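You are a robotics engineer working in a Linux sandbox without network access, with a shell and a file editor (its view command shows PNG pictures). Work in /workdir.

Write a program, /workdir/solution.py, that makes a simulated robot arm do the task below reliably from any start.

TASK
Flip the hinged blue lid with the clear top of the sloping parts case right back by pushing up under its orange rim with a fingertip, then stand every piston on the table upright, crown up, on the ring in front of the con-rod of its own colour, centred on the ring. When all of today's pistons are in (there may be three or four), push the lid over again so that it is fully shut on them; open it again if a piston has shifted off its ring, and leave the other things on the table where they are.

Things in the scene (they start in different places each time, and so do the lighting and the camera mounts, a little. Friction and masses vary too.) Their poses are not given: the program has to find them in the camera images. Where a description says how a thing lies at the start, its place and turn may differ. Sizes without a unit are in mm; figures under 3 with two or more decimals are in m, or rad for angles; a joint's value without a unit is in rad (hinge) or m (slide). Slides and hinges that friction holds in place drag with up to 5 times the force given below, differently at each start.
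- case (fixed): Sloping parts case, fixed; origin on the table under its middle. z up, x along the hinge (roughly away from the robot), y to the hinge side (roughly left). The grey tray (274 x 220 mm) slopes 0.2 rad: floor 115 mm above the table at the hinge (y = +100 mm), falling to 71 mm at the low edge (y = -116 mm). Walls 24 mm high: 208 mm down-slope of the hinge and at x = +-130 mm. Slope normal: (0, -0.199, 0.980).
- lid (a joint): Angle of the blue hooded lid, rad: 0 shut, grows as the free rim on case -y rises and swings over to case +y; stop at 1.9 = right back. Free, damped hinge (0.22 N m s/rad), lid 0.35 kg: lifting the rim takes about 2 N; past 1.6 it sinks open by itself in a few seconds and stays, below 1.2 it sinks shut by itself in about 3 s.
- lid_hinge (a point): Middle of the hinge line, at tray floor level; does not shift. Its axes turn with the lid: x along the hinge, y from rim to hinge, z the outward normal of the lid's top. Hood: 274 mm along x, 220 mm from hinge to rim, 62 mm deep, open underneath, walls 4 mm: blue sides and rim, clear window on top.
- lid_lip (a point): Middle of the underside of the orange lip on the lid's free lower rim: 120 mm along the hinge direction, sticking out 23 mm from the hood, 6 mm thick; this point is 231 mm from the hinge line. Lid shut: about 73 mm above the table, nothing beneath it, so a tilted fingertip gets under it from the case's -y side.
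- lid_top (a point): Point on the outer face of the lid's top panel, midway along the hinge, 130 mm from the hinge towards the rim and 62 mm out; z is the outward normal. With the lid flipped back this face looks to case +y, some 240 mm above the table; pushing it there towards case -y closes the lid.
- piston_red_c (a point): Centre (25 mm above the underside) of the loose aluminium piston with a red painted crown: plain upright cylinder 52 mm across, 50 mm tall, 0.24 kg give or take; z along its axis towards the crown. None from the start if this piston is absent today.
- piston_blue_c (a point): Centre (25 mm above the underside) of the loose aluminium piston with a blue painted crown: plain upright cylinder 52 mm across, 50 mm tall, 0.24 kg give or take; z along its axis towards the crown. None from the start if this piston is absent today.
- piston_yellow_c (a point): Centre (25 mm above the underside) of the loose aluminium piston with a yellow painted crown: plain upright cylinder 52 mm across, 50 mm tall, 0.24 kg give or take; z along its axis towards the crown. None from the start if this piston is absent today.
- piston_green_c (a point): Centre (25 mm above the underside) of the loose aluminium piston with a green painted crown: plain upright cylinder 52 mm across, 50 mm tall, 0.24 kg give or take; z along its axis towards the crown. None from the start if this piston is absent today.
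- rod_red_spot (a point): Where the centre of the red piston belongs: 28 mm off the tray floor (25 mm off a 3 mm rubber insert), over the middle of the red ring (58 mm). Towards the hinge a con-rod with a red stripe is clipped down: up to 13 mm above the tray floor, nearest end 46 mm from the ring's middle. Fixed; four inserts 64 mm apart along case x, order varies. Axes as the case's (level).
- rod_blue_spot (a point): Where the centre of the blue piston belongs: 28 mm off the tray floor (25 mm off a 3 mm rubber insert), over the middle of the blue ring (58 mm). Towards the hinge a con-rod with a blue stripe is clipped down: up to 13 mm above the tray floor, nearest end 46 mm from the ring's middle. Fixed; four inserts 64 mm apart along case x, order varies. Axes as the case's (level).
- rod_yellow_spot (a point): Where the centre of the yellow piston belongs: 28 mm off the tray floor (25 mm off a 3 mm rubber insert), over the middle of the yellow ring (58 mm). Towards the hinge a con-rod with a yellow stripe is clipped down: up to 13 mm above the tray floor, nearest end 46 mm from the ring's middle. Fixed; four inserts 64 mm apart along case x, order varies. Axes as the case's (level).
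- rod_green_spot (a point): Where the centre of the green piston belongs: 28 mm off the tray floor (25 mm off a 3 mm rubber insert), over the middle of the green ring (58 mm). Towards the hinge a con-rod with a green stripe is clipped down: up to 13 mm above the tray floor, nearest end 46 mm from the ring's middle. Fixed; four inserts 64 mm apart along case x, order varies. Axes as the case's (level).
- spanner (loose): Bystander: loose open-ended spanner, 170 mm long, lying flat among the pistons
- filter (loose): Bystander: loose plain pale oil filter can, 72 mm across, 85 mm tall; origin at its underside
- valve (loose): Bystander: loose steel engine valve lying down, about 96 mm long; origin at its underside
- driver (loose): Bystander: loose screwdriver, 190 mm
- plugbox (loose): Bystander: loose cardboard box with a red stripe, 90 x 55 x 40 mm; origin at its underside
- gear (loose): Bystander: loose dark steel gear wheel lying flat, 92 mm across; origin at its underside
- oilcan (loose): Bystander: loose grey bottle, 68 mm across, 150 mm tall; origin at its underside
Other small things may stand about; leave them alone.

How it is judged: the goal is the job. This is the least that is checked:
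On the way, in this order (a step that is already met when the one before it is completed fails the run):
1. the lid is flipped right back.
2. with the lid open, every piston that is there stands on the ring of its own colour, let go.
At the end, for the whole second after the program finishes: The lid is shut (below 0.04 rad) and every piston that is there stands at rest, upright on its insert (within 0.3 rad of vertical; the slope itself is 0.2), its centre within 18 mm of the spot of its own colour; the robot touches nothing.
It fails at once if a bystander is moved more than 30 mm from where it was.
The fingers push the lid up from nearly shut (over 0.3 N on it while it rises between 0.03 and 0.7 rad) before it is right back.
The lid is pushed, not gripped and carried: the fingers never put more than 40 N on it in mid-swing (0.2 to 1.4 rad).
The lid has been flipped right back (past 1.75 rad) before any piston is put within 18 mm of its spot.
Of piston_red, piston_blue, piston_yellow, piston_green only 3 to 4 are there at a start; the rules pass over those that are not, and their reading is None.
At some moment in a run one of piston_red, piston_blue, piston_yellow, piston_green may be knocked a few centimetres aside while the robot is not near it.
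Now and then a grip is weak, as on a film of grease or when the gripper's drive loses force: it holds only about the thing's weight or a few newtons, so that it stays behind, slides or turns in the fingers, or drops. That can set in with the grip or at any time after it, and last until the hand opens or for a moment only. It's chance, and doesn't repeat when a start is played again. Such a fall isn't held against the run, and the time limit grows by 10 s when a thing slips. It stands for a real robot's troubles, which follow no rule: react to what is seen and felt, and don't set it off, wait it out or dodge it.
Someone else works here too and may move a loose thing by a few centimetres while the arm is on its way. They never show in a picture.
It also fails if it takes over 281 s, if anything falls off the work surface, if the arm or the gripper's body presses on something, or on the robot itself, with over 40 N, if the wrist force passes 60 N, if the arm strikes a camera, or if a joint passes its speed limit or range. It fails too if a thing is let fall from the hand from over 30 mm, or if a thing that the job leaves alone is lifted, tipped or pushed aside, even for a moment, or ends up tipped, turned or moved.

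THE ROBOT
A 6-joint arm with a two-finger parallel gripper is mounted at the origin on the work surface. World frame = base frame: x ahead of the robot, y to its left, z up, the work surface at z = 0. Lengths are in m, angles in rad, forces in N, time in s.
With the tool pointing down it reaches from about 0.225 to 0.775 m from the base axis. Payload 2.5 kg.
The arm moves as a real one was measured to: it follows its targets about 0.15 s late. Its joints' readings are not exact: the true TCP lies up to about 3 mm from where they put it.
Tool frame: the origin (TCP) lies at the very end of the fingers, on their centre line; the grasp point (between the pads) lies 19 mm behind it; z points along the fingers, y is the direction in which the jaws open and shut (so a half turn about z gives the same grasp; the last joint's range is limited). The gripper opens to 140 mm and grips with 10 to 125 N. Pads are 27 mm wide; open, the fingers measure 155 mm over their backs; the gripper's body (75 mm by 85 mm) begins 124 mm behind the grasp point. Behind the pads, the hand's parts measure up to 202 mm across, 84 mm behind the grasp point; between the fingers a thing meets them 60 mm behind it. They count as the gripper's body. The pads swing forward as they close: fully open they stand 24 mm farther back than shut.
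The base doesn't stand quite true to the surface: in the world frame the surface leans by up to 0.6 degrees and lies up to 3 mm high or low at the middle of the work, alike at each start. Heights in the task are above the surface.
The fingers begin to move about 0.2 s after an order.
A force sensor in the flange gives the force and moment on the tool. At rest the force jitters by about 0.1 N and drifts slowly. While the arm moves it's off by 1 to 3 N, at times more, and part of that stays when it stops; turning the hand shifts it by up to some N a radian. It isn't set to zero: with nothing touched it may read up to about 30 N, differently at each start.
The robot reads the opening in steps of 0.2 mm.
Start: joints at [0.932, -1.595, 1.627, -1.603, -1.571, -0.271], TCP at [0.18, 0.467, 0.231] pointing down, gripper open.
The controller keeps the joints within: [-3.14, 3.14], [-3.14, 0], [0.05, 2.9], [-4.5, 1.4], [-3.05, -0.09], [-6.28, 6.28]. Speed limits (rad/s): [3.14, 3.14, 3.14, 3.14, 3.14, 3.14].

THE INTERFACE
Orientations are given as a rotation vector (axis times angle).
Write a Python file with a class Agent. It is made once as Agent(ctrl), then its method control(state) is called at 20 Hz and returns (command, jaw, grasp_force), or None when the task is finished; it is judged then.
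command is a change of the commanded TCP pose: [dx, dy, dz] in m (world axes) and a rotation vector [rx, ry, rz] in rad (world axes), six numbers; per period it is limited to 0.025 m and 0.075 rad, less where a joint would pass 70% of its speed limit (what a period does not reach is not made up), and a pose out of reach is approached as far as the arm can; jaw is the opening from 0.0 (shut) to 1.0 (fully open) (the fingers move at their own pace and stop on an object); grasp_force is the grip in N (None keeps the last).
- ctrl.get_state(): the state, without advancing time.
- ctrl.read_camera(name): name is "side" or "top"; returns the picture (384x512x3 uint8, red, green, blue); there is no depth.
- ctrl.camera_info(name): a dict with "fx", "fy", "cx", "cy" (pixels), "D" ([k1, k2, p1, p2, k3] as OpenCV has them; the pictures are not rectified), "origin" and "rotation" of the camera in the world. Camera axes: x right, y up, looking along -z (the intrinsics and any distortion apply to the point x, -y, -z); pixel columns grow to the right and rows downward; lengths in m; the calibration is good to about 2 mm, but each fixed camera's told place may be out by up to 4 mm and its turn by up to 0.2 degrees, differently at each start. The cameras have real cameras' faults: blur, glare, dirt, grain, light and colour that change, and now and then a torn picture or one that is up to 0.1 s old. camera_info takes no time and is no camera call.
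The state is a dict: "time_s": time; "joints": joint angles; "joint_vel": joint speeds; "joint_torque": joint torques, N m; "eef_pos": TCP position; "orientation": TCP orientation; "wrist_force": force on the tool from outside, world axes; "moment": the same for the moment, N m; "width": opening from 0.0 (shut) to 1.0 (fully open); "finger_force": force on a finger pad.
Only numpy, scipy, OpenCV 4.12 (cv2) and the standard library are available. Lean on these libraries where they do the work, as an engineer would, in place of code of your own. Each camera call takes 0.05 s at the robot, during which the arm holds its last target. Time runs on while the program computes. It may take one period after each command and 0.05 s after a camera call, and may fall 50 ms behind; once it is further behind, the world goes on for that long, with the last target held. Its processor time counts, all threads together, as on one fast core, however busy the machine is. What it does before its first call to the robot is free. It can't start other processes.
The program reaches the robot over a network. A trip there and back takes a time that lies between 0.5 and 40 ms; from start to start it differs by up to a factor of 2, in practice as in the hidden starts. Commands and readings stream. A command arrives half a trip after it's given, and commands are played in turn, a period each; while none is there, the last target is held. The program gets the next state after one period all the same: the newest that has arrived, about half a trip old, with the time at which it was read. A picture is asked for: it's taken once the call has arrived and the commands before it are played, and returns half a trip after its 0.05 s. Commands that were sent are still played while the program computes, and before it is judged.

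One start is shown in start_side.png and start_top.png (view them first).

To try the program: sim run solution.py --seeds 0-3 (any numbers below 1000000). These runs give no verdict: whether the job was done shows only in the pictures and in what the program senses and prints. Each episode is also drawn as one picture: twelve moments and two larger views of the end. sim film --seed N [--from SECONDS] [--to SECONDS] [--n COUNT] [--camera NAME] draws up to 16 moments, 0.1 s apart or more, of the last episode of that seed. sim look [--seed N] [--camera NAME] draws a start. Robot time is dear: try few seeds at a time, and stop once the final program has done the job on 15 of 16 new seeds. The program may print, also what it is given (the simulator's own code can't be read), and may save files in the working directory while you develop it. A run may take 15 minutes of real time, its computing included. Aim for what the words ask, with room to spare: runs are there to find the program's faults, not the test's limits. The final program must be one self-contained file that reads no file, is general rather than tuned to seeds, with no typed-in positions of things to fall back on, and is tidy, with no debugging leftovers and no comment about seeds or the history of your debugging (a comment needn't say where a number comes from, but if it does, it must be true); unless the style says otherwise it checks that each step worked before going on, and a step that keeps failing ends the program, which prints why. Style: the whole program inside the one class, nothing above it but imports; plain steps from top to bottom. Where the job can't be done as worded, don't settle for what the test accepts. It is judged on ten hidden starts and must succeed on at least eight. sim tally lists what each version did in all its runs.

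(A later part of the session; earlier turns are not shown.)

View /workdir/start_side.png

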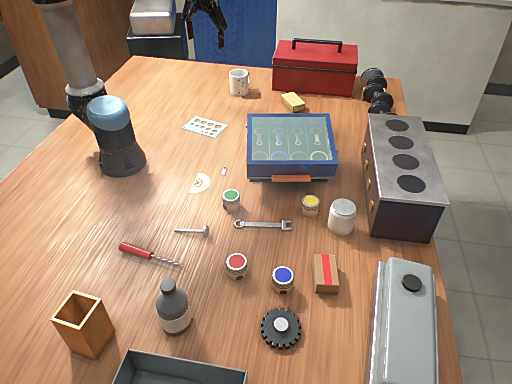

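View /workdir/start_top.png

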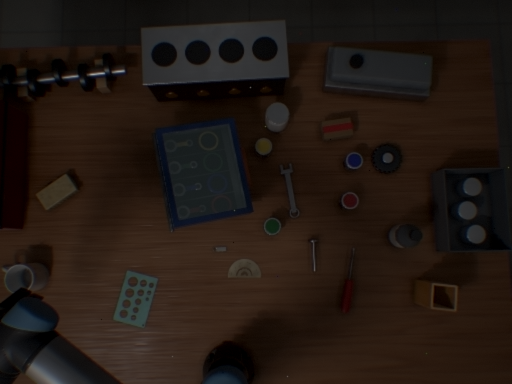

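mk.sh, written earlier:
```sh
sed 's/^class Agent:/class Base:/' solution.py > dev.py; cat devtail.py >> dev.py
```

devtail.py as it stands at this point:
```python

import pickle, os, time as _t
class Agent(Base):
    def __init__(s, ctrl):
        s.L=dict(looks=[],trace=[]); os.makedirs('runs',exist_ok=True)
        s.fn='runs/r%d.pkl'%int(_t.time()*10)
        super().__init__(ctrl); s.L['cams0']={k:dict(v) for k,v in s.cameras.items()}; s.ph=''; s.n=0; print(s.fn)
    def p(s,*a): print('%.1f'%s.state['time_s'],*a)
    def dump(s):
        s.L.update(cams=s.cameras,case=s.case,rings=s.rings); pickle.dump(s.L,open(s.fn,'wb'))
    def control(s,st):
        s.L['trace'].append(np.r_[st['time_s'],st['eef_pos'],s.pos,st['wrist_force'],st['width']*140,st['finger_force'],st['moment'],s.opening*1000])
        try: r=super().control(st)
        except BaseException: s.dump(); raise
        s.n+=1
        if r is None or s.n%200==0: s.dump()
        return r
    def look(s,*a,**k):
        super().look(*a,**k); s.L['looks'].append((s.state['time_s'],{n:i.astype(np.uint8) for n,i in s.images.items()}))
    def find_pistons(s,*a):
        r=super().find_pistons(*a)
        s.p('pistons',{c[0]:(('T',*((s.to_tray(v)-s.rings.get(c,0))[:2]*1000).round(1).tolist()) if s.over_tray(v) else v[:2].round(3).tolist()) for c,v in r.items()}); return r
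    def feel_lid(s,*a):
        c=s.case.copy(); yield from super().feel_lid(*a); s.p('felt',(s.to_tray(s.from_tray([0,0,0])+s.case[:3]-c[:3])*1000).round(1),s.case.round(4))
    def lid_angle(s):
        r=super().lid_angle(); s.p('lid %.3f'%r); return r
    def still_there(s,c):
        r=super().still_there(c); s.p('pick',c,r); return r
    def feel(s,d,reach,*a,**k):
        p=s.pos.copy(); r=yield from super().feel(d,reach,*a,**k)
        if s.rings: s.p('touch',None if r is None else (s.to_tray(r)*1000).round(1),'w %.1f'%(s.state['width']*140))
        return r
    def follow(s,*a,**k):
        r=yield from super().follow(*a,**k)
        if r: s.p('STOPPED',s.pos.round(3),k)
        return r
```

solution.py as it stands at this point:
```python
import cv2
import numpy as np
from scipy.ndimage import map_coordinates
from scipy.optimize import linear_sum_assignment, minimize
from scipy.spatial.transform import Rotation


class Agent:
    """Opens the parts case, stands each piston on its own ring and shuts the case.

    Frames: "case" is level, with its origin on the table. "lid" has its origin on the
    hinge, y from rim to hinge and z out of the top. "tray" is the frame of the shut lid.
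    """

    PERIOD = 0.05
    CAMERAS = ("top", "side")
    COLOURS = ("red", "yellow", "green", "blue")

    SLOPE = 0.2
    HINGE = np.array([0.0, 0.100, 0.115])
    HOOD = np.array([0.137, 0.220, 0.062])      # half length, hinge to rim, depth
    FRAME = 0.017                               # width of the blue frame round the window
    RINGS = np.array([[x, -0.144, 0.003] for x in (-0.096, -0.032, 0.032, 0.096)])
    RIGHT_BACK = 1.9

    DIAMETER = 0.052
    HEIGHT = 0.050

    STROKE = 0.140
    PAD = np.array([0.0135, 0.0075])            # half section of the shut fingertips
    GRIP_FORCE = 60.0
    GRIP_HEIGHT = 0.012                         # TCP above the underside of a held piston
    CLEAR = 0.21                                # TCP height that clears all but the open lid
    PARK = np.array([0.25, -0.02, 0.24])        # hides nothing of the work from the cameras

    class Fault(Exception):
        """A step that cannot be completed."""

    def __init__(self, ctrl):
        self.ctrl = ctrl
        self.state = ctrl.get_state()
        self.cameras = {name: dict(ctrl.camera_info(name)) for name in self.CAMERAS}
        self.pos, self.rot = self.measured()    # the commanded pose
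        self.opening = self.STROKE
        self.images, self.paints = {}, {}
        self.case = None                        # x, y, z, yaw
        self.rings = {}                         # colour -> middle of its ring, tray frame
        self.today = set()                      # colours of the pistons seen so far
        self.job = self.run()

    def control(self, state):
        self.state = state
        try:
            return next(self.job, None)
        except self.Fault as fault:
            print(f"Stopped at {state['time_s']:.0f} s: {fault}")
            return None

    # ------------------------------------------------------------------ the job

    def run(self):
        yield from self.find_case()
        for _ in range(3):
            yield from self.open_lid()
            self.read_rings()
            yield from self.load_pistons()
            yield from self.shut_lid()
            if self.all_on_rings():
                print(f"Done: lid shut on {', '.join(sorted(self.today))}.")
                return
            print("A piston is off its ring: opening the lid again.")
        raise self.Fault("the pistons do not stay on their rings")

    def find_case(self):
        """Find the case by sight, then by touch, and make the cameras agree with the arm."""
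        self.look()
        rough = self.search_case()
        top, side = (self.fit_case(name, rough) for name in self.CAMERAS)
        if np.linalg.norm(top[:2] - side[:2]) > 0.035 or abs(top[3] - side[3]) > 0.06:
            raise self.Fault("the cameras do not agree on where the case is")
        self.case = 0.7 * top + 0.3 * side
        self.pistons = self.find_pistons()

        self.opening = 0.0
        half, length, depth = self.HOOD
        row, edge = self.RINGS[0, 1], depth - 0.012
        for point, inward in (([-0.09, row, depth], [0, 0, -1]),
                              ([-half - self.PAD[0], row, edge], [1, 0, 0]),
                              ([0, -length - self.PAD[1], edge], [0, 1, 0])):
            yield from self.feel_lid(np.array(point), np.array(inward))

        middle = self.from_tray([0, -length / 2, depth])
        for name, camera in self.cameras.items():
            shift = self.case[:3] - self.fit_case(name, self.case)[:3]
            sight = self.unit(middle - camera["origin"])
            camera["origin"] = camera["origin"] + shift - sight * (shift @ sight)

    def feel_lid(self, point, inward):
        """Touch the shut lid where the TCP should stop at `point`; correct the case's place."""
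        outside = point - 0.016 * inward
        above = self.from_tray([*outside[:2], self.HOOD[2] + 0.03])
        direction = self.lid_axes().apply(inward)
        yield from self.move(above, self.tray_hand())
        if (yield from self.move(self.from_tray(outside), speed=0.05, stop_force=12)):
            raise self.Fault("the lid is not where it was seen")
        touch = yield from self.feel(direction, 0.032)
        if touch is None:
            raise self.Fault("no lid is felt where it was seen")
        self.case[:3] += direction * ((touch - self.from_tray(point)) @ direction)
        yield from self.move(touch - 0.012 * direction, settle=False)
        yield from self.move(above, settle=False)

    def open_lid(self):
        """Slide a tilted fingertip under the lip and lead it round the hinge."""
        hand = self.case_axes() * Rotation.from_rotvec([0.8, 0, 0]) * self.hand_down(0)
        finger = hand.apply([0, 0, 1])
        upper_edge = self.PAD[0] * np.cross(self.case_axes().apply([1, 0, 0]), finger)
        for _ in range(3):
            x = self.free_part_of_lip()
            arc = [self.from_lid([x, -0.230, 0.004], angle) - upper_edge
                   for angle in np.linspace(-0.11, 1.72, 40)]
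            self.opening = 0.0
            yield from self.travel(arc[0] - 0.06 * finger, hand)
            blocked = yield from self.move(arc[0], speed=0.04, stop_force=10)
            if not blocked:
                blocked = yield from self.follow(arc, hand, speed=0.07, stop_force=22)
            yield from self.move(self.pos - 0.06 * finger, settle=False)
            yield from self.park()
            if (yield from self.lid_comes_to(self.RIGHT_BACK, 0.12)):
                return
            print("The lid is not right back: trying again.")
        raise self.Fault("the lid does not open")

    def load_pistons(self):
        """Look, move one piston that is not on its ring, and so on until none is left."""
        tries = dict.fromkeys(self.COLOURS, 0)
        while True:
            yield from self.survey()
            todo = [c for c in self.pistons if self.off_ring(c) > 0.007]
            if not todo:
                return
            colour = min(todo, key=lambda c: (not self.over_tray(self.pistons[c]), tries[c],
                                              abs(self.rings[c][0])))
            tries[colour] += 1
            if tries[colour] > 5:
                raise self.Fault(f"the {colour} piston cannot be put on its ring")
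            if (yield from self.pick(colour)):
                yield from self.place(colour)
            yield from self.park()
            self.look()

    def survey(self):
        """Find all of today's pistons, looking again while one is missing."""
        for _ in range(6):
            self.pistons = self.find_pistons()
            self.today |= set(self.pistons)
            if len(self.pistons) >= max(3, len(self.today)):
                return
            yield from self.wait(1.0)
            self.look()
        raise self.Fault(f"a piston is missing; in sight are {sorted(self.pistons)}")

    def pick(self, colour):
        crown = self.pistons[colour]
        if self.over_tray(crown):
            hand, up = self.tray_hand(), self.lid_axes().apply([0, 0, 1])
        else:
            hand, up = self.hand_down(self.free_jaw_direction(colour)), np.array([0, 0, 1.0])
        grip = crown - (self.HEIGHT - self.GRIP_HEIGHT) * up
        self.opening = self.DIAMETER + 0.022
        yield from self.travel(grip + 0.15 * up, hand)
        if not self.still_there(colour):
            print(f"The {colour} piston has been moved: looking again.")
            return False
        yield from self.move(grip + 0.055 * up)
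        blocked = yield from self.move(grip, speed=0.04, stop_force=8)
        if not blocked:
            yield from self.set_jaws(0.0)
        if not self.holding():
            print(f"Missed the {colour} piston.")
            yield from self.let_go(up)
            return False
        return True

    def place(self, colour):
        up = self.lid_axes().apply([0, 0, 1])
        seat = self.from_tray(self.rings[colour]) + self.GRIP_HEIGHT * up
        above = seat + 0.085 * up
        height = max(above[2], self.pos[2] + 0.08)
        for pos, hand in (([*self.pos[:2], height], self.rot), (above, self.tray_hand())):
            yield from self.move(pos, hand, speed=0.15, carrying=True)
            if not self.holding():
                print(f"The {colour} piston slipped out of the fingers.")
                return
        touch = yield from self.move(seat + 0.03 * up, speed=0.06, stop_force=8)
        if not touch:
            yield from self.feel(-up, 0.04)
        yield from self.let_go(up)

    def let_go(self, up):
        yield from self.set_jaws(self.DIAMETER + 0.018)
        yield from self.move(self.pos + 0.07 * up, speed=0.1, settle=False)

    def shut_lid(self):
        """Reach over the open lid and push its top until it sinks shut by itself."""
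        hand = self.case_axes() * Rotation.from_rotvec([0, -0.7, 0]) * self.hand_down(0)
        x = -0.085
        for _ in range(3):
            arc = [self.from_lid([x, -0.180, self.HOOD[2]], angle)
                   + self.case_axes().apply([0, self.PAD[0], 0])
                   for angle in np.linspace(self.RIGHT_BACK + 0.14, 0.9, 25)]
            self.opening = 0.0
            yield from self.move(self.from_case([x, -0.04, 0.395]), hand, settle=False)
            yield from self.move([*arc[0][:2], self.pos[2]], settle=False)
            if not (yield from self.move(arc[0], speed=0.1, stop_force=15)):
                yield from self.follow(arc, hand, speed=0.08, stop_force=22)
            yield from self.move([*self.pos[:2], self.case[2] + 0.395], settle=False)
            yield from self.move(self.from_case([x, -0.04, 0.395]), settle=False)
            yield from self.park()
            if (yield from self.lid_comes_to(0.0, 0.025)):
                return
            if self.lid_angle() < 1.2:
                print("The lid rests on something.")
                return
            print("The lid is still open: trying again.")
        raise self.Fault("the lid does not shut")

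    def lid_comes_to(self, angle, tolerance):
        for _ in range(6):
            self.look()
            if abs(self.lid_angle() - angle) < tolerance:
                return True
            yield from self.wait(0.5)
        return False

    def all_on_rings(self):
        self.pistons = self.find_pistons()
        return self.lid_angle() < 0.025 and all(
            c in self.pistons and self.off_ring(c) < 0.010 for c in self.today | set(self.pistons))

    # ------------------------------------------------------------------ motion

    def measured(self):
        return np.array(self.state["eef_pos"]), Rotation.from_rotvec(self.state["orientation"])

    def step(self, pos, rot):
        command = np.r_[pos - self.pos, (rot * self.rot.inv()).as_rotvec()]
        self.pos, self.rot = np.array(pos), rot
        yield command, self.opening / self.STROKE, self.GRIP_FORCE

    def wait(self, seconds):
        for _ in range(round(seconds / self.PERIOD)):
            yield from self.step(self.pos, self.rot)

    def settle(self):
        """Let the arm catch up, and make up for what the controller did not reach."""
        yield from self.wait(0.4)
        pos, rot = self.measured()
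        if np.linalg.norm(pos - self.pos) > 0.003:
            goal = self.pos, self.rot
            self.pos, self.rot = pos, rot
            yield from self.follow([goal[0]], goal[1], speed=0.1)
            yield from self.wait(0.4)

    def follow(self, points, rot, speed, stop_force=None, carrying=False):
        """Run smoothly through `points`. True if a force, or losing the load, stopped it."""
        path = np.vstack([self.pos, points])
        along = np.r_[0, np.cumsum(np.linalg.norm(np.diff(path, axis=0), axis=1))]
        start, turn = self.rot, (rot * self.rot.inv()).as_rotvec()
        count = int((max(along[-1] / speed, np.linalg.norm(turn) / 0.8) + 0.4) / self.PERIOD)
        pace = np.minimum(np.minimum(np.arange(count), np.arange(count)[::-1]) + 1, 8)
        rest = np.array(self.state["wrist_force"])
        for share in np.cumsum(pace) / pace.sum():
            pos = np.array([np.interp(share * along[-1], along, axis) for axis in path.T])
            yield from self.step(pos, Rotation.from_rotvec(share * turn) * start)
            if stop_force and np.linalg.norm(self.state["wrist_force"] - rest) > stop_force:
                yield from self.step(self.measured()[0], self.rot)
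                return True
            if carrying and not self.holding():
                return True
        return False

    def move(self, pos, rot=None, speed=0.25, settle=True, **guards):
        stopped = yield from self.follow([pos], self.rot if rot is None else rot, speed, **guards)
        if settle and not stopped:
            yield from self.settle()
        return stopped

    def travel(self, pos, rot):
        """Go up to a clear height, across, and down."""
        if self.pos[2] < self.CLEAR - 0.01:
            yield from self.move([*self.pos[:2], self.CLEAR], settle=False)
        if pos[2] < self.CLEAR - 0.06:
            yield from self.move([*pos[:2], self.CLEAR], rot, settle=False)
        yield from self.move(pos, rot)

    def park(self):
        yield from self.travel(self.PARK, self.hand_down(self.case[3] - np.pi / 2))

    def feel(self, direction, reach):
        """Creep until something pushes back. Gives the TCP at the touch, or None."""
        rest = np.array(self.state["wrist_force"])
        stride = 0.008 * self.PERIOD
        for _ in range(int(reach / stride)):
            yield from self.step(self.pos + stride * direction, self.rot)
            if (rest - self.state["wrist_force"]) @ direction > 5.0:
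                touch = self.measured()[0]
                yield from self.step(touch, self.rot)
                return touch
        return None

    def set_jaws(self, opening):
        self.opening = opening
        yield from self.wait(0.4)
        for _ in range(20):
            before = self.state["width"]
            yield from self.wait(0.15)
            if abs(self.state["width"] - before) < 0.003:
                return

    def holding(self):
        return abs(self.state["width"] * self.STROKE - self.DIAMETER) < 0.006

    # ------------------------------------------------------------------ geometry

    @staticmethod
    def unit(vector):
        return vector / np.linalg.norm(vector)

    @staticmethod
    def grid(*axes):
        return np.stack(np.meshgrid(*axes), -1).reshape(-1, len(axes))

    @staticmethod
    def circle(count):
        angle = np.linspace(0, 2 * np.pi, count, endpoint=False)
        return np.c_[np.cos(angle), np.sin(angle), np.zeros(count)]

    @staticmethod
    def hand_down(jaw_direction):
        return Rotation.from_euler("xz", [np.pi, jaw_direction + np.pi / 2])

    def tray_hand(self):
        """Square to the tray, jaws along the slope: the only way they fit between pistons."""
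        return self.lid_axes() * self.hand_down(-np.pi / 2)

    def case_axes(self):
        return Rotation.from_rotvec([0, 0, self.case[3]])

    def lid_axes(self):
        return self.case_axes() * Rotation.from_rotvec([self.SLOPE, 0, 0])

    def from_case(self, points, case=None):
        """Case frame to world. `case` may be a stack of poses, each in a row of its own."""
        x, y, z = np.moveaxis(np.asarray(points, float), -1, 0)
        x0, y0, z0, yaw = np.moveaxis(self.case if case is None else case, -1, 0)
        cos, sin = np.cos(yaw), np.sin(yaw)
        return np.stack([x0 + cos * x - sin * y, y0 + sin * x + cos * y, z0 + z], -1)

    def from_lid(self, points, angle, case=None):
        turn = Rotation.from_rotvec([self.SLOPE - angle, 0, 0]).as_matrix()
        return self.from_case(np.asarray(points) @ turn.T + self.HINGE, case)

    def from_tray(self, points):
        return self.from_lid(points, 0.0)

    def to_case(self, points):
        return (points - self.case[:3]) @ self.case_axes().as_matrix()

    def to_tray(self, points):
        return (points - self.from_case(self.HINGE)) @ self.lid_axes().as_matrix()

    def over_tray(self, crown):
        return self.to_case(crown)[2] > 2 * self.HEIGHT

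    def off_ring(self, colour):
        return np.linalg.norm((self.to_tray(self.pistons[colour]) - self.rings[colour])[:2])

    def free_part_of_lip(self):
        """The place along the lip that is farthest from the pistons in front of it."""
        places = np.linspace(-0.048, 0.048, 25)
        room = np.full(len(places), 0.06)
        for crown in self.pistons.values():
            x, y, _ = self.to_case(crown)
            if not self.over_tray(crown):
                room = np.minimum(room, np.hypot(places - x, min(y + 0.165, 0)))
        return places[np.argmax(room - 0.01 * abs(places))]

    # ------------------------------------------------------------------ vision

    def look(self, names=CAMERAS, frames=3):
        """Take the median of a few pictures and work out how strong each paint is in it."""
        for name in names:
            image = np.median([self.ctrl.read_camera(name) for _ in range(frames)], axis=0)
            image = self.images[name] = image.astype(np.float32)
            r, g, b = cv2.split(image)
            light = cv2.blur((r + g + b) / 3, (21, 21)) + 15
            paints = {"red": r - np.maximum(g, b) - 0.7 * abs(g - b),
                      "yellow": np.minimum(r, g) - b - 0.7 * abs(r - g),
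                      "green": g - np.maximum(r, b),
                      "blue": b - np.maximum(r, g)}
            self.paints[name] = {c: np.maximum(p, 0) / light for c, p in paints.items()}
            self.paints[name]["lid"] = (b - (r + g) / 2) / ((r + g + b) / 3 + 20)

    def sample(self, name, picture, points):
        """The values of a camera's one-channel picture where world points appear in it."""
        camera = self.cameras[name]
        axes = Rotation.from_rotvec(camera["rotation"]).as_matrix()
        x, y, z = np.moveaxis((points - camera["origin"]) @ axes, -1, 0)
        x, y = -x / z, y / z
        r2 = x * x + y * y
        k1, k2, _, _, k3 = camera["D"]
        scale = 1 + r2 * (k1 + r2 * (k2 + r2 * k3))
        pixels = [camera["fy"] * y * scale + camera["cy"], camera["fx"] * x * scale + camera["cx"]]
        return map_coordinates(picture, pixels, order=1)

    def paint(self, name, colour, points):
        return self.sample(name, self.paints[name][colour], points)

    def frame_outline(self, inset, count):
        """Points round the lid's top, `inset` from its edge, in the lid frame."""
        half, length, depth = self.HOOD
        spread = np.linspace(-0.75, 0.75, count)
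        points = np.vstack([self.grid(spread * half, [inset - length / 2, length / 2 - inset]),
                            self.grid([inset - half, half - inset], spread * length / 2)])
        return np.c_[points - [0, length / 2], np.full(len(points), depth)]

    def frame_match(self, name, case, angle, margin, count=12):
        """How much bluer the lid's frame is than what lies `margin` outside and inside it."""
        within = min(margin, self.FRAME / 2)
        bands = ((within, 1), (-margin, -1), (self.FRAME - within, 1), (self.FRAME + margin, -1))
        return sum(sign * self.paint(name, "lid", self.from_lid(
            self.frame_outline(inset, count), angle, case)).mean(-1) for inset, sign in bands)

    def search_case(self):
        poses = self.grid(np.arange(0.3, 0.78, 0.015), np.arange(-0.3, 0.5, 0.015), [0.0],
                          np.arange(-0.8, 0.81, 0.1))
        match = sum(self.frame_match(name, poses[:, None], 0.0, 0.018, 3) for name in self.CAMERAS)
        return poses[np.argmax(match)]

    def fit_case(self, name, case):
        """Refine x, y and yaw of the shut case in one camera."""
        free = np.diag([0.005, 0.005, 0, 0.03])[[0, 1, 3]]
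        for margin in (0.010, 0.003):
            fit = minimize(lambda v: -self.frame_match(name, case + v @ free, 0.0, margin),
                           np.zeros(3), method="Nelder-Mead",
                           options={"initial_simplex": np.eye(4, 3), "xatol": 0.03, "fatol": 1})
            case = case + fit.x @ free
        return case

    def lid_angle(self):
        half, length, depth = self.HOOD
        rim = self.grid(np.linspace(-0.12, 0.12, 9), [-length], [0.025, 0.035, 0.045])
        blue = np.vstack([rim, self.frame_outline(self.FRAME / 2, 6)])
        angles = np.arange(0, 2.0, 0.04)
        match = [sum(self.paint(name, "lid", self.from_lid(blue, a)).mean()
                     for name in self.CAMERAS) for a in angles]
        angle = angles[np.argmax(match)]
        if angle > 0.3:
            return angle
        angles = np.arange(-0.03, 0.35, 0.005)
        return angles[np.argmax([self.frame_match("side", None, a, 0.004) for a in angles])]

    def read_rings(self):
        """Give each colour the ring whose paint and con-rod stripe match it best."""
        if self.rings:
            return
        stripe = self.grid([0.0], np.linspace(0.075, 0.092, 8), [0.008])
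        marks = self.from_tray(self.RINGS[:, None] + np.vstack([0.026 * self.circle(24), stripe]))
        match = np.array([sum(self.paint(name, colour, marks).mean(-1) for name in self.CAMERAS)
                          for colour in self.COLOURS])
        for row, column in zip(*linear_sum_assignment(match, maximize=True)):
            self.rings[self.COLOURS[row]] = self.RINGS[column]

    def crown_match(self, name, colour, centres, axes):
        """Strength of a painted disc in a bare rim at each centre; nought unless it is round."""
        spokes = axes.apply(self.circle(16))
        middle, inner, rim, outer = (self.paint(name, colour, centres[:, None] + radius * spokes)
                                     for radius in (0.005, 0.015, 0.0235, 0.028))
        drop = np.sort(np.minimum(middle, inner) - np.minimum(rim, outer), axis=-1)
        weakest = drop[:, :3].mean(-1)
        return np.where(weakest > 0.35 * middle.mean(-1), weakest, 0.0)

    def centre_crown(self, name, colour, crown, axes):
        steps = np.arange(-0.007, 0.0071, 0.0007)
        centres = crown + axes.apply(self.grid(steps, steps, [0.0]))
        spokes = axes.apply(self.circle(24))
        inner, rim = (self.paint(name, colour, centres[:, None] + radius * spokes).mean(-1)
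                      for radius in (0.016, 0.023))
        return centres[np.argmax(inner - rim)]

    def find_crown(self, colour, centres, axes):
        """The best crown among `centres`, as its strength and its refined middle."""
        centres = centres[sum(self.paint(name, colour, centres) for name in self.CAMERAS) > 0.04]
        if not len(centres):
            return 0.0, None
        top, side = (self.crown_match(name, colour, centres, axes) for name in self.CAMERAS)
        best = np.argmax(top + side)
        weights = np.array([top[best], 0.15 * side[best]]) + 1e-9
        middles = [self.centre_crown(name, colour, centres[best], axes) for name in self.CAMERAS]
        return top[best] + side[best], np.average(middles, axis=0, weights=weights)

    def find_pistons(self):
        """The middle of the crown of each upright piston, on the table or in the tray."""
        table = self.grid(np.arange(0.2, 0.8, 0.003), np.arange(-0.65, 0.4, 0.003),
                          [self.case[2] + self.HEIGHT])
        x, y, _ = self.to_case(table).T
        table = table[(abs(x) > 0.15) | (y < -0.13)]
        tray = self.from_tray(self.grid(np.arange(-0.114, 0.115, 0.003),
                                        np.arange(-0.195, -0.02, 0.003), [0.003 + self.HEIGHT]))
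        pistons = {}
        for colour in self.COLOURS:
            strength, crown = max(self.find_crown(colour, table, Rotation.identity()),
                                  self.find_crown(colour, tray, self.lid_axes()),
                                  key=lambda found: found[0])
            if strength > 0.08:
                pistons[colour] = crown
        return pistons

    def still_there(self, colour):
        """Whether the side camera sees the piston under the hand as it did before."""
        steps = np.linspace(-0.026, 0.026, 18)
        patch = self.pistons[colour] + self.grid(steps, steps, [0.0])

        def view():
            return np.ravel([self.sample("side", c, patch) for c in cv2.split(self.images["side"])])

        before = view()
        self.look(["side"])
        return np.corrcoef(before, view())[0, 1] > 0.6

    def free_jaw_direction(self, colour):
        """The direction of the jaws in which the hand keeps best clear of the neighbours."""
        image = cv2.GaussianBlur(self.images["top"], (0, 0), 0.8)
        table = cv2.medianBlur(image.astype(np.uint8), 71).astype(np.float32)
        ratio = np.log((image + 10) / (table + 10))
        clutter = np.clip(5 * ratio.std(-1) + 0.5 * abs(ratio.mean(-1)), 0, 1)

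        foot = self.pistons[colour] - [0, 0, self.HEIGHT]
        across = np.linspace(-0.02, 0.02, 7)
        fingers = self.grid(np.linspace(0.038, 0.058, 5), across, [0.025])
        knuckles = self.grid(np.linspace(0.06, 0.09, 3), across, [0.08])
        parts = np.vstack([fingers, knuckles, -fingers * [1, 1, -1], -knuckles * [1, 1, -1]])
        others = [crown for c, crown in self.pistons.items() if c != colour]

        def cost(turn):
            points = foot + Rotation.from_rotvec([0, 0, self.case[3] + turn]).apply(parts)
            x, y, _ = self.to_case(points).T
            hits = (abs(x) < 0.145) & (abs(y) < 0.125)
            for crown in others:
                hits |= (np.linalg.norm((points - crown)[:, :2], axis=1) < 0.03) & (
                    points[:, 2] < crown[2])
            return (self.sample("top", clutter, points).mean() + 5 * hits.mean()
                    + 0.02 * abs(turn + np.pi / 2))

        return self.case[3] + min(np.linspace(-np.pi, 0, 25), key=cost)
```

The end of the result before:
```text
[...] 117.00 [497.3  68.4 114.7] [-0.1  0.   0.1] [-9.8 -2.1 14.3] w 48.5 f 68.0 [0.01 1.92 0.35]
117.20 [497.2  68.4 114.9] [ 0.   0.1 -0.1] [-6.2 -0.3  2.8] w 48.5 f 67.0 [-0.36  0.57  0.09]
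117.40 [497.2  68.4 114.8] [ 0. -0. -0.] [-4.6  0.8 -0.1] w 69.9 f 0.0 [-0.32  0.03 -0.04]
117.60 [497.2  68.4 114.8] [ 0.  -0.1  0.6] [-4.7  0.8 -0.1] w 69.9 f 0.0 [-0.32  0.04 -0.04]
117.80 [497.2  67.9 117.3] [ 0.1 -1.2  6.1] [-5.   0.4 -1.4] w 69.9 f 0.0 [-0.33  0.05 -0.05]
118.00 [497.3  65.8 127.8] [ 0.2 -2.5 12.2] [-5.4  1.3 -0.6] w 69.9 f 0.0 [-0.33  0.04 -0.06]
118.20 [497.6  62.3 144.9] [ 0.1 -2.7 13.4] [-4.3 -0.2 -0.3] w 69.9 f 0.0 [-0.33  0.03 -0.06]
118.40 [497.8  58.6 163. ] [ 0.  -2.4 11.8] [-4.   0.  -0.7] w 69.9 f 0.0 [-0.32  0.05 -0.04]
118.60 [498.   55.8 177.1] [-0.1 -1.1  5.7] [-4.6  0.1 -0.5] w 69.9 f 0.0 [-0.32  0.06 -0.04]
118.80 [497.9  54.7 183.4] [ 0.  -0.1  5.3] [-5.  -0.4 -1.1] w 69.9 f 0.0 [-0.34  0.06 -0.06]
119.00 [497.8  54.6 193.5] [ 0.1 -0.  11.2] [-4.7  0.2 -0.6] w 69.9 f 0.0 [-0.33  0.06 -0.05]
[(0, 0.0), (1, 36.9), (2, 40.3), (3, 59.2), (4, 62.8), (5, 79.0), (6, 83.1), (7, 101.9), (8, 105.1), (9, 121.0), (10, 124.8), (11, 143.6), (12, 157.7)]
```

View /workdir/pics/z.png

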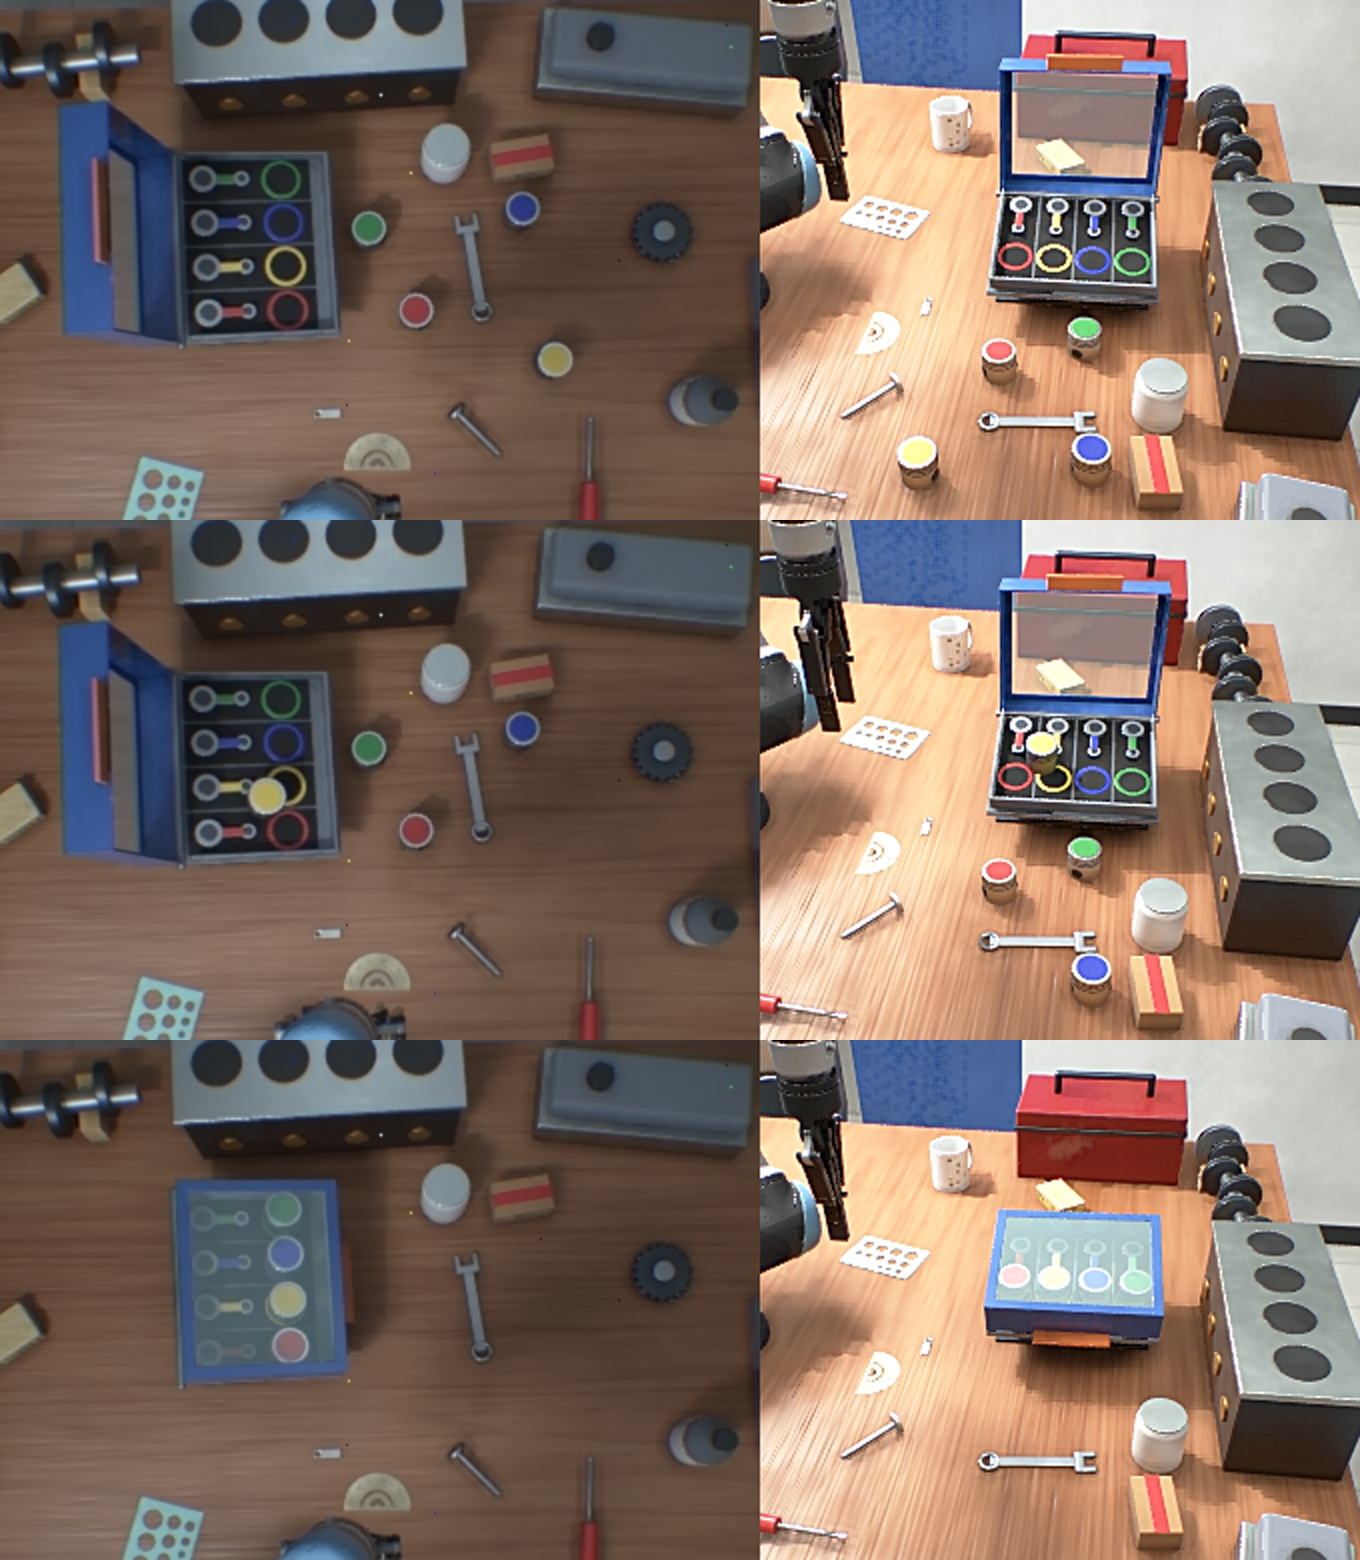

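```bash
cd /workdir; cat > ed1.py <<'E'
import re
s=open('solution.py').read()
def between(a,b,new):
    global s
    i=s.index(a); j=s.index(b,i) if b else len(s); s=s[:i]+new+s[j:]
s=s.replace("    GRIP_HEIGHT = 0.012                         # TCP above the underside of a held piston\n","")
between("    def load_pistons(self):","    def survey(self):",'''    def load_pistons(self):
        """Look, move one piston that is not on its ring, and so on until none is left."""
        tries = dict.fromkeys(self.COLOURS, 0)
        while True:
            yield from self.survey()
            todo = [c for c in self.pistons if self.off_ring(c) > 0.006]
            if not todo:
                return
            colour = min(todo, key=lambda c: (self.ring_taken(c), tries[c],
                                              not self.over_tray(self.pistons[c])))
            tries[colour] += 1
            if tries[colour] > 5:
                raise self.Fault(f"the {colour} piston cannot be put on its ring")
            # In the tray the fingertips have to stay above the walls.
            grip_height = 0.024 if self.over_tray(self.pistons[colour]) else 0.011
            if (yield from self.pick(colour, grip_height)):
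                yield from self.place(colour, grip_height)
            yield from self.park()
            self.look()

''')
between("    def pick(self, colour):","    def let_go(self",'''    def pick(self, colour, grip_height):
        crown = self.pistons[colour]
        hand = self.grasp_orientation(colour)
        up = hand.apply([0, 0, -1])
        self.opening = self.DIAMETER + 0.022
        yield from self.travel(crown + 0.11 * up, hand)
        if self.has_moved(colour):
            print(f"The {colour} piston has been moved: looking again.")
            return False
        yield from self.move(crown + 0.004 * up, speed=0.15)
        if (yield from self.feel(-up, 0.017, speed=0.012)) is None:
            yield from self.move(crown - (self.HEIGHT - grip_height) * up, speed=0.03, stop_force=8)
            yield from self.set_jaws(0.0)
        if not self.holding():
            print(f"Missed the {colour} piston.")
            yield from self.let_go(up)
            return False
        return True

    def place(self, colour, grip_height):
        up = self.lid_axes().apply([0, 0, 1])
        seat = self.from_tray(self.rings[colour]) + grip_height * up
        above = seat + 0.07 * up
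        height = max(above[2], self.pos[2] + 0.07)
        for pos, hand in (([*self.pos[:2], height], self.rot), (above, self.tray_hand()),
                          (seat + 0.054 * up, None)):
            yield from self.move(pos, hand, speed=0.18, settle=False, carrying=True)
            if not self.holding():
                print(f"The {colour} piston slipped out of the fingers.")
                return
        yield from self.settle()
        yield from self.feel(-up, 0.06, speed=0.013)
        yield from self.let_go(up)

''')
s=s.replace("def feel(self, direction, reach):","def feel(self, direction, reach, speed=0.008):").replace("stride = 0.008 * self.PERIOD","stride = speed * self.PERIOD")
s=s.replace('''    def free_part_of_lip(self):''','''    def ring_taken(self, colour):
        return any(np.linalg.norm((self.to_tray(crown) - self.rings[colour])[:2]) < self.DIAMETER
                   for c, crown in self.pistons.items() if c != colour)

    def free_part_of_lip(self):''')
between("    def still_there(self",None,'''    def has_moved(self, colour):
        """Whether the side camera now sees the piston under the hand somewhere else."""
        def view(cells):
            steps = 0.002 * np.arange(-cells, cells + 1)
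            points = self.pistons[colour] + self.grid(steps, steps, [0.0])
            return cv2.merge([self.sample("side", channel, points).reshape(len(steps), -1)
                              for channel in cv2.split(self.images["side"])])

        before = view(14)
        self.look(["side"])
        match = cv2.matchTemplate(view(14 + 30), before, cv2.TM_CCOEFF_NORMED)
        return match.max() - match[28:33, 28:33].max() > 0.1

    def clutter(self):
        """How unlike the bare table each pixel of the top picture is, from 0 to 1."""
        image = cv2.GaussianBlur(self.images["top"], (0, 0), 0.8)
        table = cv2.medianBlur(image.astype(np.uint8), 71).astype(np.float32)
        ratio = np.log((image + 10) / (table + 10))
        return np.clip(5 * ratio.std(-1) + 0.5 * abs(ratio.mean(-1)), 0, 1)

    def grasp_orientation(self, colour):
        """The turn of the hand about the piston that keeps it best clear of the neighbours."""
        crown = self.pistons[colour]
        in_tray = self.over_tray(crown)
        axes = self.lid_axes() if in_tray else self.case_axes()
        clutter = self.clutter()
        others = [other for c, other in self.pistons.items() if c != colour]
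        across = np.linspace(-0.018, 0.018, 7)
        fingers = self.grid(np.outer([-1, 1], np.linspace(0.038, 0.058, 5)), across, [-0.025])
        knuckles = self.grid(np.outer([-1, 1], np.linspace(0.06, 0.09, 3)), across, [0.03])

        def cost(turn):
            points = crown + (axes * Rotation.from_rotvec([0, 0, turn])).apply(
                np.vstack([fingers, knuckles]))
            total = 0.02 * abs(turn + np.pi / 2)
            for other in others:
                gap = np.linalg.norm((points[:len(fingers)] - other)[:, :2], axis=1)
                total += 500 * np.maximum(0.032 - gap, 0).mean()
            if not in_tray:
                x, y, _ = self.to_case(points).T
                total += 5 * np.mean((abs(x) < 0.145) & (abs(y) < 0.125))
                total += self.sample("top", clutter, points).mean()
            return total

        return axes * self.hand_down(min(np.linspace(-np.pi, 0, 25), key=cost))
''')
open('solution.py','w').write(s)
E
python3 ed1.py; sed -i 's/still_there/has_moved/g' devtail.py
sed -i "s#s.fn='runs/r%d.pkl'%int(_t.time()\*10)#s.fn='runs/r%d_%d.pkl'%(int(_t.time())%100000,int(ctrl.camera_info('top')['origin'][0]*1e5)%1000)#" devtail.py
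sh mk.sh; time sim run dev.py --seeds 8-11
```

```text
seed 8: ran (150.48 s, 7.77 s of it while the program computed)
  peaks (forces smoothed over 0.04 s; joint_speed as a share of its limit): {'wrist_N': 28.67, 'joint_speed': 0.36}; upsets: ['piston_green knocked at 16.1 s', 'piston_red was moved 16 mm at 40.7 s']
  printed:
    runs/r15806_678.pkl
    0.0 pistons {'r': [0.575, -0.357], 'y': [0.621, -0.02], 'g': [0.486, -0.39], 'b': [0.49, -0.077]}
    8.7 felt [-0.  -0.  -0.8] [ 0.5934  0.1458 -0.0008 -0.2664]
    14.2 felt [-2.6 -0.   0. ] [ 0.5909  0.1465 -0.0008 -0.2664]
    21.0 felt [-0.   3.1 -0. ] [ 5.917e-01  1.494e-01 -1.000e-04 -2.664e-01]
    37.6 lid 1.920
    37.6 pistons {'r': [0.573, -0.354], 'y': [0.618, -0.016], 'g': [0.489, -0.315], 'b': [0.488, -0.074]}
    41.4 pick red True
    The red piston has been moved: looking again.
    44.8 pistons {'r': [0.582, -0.341], 'y': [0.618, -0.016], 'g': [0.489, -0.317], 'b': [0.488, -0.074]}
    48.7 pick yellow False
    51.8 touch None w 74.1
    62.6 touch [  96.  -144.1   14.7] w 49.7
    67.3 pistons {'r': [0.582, -0.341], 'y': ('T', -2.9, -2.3), 'g': [0.49, -0.316], 'b': [0.487, -0.074]}
    70.7 pick green False
    73.8 touch None w 74.1
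    84.9 touch [ -32.  -144.1   16.6] w 49.7
    89.1 pistons {'r': [0.582, -0.34], 'y': ('T', -2.9, -2.3), 'g': ('T', 1.1, -1.9), 'b': [0.487, -0.074]}
    93.1 pick blue False
    96.2 touch None w 74.1
    106.9 touch [ -95.9 -144.1   15.5] w 49.7
    111.0 pistons {'r': [0.582, -0.34], 'y': ('T', -2.3, -2.9), 'g': ('T', 1.1, -1.9), 'b': ('T', 1.1, 1.1)}
    114.6 pick red False
    117.7 touch None w 74.1
    128.9 touch [  32.  -144.1   16.6] w 49.7
    133.3 pistons {'r': ('T', 0.9, -2.2), 'y': ('T', -2.1, -2.3), 'g': ('T', 0.5, -2.5), 'b': ('T', 1.1, 1.1)}
    147.9 lid 0.005
    147.9 pistons {'r': ('T', 1.0, -0.9), 'y': ('T', -1.6, -1.0), 'g': ('T', 1.2, -2.2), 'b': ('T', 1.5, 0.6)}
    147.9 lid 0.005
    Done: lid shut on blue, green, red, yellow.
seed 9: ran (222.03 s, 12.52 s of it while the program computed)
  peaks (forces smoothed over 0.04 s; joint_speed as a share of its limit): {'wrist_N': 31.34, 'joint_speed': 0.33}; upsets: ['piston_red was moved 22 mm at 15.5 s', 'piston_green knocked at 40.5 s']
  printed:
    runs/r15806_389.pkl
    0.0 pistons {'r': [0.501, -0.028], 'y': [0.55, -0.329], 'g': [0.46, -0.318], 'b': [0.613, -0.12]}
    8.2 felt [ 0.  -0.   0.5] [ 5.700e-01  2.351e-01  4.000e-04 -8.450e-02]
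    13.5 felt [-4.2  0.  -0. ] [ 5.658e-01  2.355e-01  4.000e-04 -8.450e-02]
    19.7 felt [ 0.  -1.4 -0. ] [ 5.657e-01  2.341e-01  2.000e-04 -8.450e-02]
    36.4 lid 1.880
    36.4 pistons {'r': [0.475, -0.037], 'y': [0.552, -0.333], 'g': [0.453, -0.317], 'b': [0.614, -0.12]}
    40.5 pick red False
    43.6 touch None w 74.1
    54.3 touch [  96.  -144.1   15.3] w 49.7
    59.0 pistons {'r': ('T', 0.5, -0.4), 'y': [0.551, -0.327], 'g': [0.4, -0.273], 'b': [0.614, -0.12]}
    62.8 pick yellow False
    65.8 touch None w 74.1
    77.4 touch [  31.8 -144.1   17. ] w 50.4
    81.9 pistons {'r': ('T', 0.7, -0.5), 'y': ('T', 0.3, -3.7), 'g': [0.4, -0.273], 'b': [0.614, -0.12]}
    85.4 pick green False
    88.5 touch None w 74.1
    99.9 touch [ -96.1 -144.1   16.8] w 49.7
    104.0 pistons {'r': ('T', 0.6, -0.5), 'y': ('T', 0.3, -4.4), 'g': ('T', 2.3, 1.4), 'b': [0.614, -0.12]}
    107.7 pick blue False
    110.8 touch None w 74.1
    121.4 touch [ -32.1 -144.1   16.1] w 49.7
    125.7 pistons {'r': ('T', 0.6, -0.5), 'y': ('T', 1.7, -0.7), 'g': ('T', 2.3, 1.4), 'b': ('T', 0.6, 1.2)}
    140.1 lid -0.030
    141.0 lid -0.030
    141.8 lid -0.030
    142.6 lid -0.030
    143.5 lid -0.030
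    144.3 lid -0.030
    145.2 lid -0.030
    The lid rests on something.
    145.2 pistons {'r': ('T', 0.7, -3.7), 'y': ('T', 0.3, -3.7)}
    145.2 lid -0.030
    A piston is off its ring: opening the lid again.
    162.2 lid 1.880
    162.2 pistons {'r': ('T', 0.7, -0.5), 'y': ('T', 0.3, -3.7), 'g': ('T', 2.3, 1.4), 'b': ('T', 0.6, 1.2)}
    176.8 lid -0.030
    177.6 lid -0.030
    178.5 lid -0.030
    179.3 lid -0.030
    180.2 lid -0.030
    181.1 lid -0.030
    182.0 lid -0.030
    The lid rests on something.
    182.0 pistons {'r': ('T', 0.7, -1.1), 'y': ('T', 0.3, -3.7)}
    182.0 lid -0.030
    A piston is off its ring: opening the lid again.
    199.1 lid 1.880
    199.1 pistons {'r': ('T', 0.7, -0.6), 'y': ('T', 2.1, -0.6), 'g': ('T', 2.3, 1.4), 'b': ('T', 0.6, 1.2)}
    214.0 lid -0.030
    214.8 lid -0.030
    215.7 lid -0.030
    216.5 lid -0.030
    217.4 lid -0.030
    218.2 lid -0.030
    219.0 lid -0.030
    The lid rests on something.
    219.0 pistons {'r': ('T', 0.7, -3.9), 'y': ('T', 0.3, -3.7)}
    219.0 lid -0.030
    A piston is off its ring: opening the lid again.
    Stopped at 219 s: the pistons do not stay on their rings
seed 10: ran (167.37 s, 7.13 s of it while the program computed)
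  peaks (forces smoothed over 0.04 s; joint_speed as a share of its limit): {'wrist_N': 23.1, 'joint_speed': 0.34}; upsets: ['piston_blue knocked at 16.8 s']
  printed:
    runs/r15807_144.pkl
    0.0 pistons {'r': [0.372, -0.292], 'y': [0.545, -0.364], 'g': [0.622, 0.007], 'b': [0.461, -0.103]}
    8.1 felt [-0.  -0.   0.4] [5.656e-01 2.656e-01 4.000e-04 3.877e-01]
    13.8 felt [-1.5 -0.   0. ] [5.643e-01 2.650e-01 4.000e-04 3.877e-01]
    20.1 felt [-0.  -0.2 -0. ] [5.643e-01 2.649e-01 4.000e-04 3.877e-01]
    36.8 lid 1.880
    36.8 pistons {'r': [0.37, -0.291], 'y': [0.543, -0.362], 'g': [0.621, 0.008], 'b': [0.502, -0.109]}
    39.9 pick red False
    43.0 touch None w 74.1
    55.0 touch [  32.  -144.    17.1] w 49.7
    59.7 pistons {'r': ('T', -0.8, -0.0), 'y': [0.543, -0.362], 'g': [0.621, 0.008], 'b': [0.502, -0.109]}
    63.4 pick yellow False
    66.4 touch None w 74.1
    78.7 touch [  95.9 -144.1   17.5] w 49.4
    83.7 pistons {'r': ('T', -1.3, -0.1), 'y': ('T', 3.9, -0.2), 'g': [0.621, 0.008], 'b': [0.502, -0.109]}
    87.4 pick green False
    90.5 touch None w 74.1
    101.2 touch [ -32.1 -144.    15.7] w 49.7
    105.7 pistons {'r': ('T', -1.3, -0.0), 'y': ('T', 3.9, -0.2), 'g': ('T', -0.9, -0.4), 'b': [0.502, -0.109]}
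    109.0 pick blue False
    112.1 touch None w 74.1
    114.8 STOPPED [ 0.502 -0.109  0.077] {'carrying': True}
    The blue piston slipped out of the fingers.
    117.8 pistons {'r': ('T', -1.3, -0.0), 'y': ('T', 3.9, -0.2), 'g': ('T', -0.3, -0.4), 'b': [0.501, -0.111]}
    121.2 pick blue False
    124.3 touch None w 74.1
    127.0 STOPPED [ 0.501 -0.111  0.077] {'carrying': True}
    The blue piston slipped out of the fingers.
    130.0 pistons {'r': ('T', -1.3, -0.0), 'y': ('T', 3.9, -0.2), 'g': ('T', -0.4, -0.4), 'b': [0.499, -0.112]}
    132.9 pick blue False
    135.9 touch None w 74.1
    146.4 touch [ -96.1 -144.    16.1] w 49.7
    150.7 pistons {'r': ('T', -1.3, -0.0), 'y': ('T', 3.9, -0.2), 'g': ('T', -0.3, -0.3), 'b': ('T', 2.3, 0.9)}
    165.0 lid -0.005
    165.0 pistons {'r': ('T', -0.8, 0.5), 'y': ('T', 4.0, 1.1), 'g': ('T', -0.4, 0.3), 'b': ('T', 2.3, 1.2)}
    165.0 lid -0.005
    Done: lid shut on blue, green, red, yellow.
seed 11: ran (66.69 s, 1.76 s of it while the program computed)
  peaks (forces smoothed over 0.04 s; joint_speed as a share of its limit): {'wrist_N': 31.59, 'joint_speed': 0.33}; upsets: ['piston_green knocked at 24.0 s']
  printed:
    runs/r15806_284.pkl
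    0.0 pistons {'r': [0.438, -0.344], 'y': [0.523, -0.139], 'g': [0.438, -0.059]}
    8.6 felt [ 0.   0.  -0.4] [ 5.205e-01  1.125e-01 -4.000e-04 -1.970e-01]
    14.8 felt [ 2.6  0.  -0. ] [ 5.231e-01  1.120e-01 -4.000e-04 -1.970e-01]
    21.2 felt [-0.   0.3  0. ] [ 5.231e-01  1.122e-01 -4.000e-04 -1.970e-01]
    26.8 STOPPED [ 0.502 -0.035  0.058] {'stop_force': 10}
    31.1 lid -0.005
    32.0 lid -0.005
    32.9 lid -0.005
    33.8 lid -0.005
    34.6 lid -0.005
    35.4 lid -0.005
    The lid is not right back: trying again.
    41.4 STOPPED [ 0.502 -0.035  0.058] {'stop_force': 10}
    45.8 lid 0.025
    46.7 lid -0.005
    47.5 lid 0.025
    48.4 lid 0.025
    49.2 lid -0.005
    50.0 lid -0.005
    The lid is not right back: trying again.
    56.0 STOPPED [ 0.502 -0.035  0.058] {'stop_force': 10}
    60.3 lid 0.020
    61.2 lid 0.025
    62.0 lid -0.005
    62.9 lid 0.020
    63.7 lid -0.005
    64.5 lid -0.005
    The lid is not right back: trying again.
    Stopped at 65 s: the lid does not open
seed 8 drawn, picture: /workdir/pics/film_17_8.png
seed 9 drawn, picture: /workdir/pics/film_17_9.png
seed 10 drawn, picture: /workdir/pics/film_17_10.png
seed 11 drawn, picture: /workdir/pics/film_17_11.png
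4 run

real	9m38.109s
user	0m0.057s
sys	0m0.023s
```

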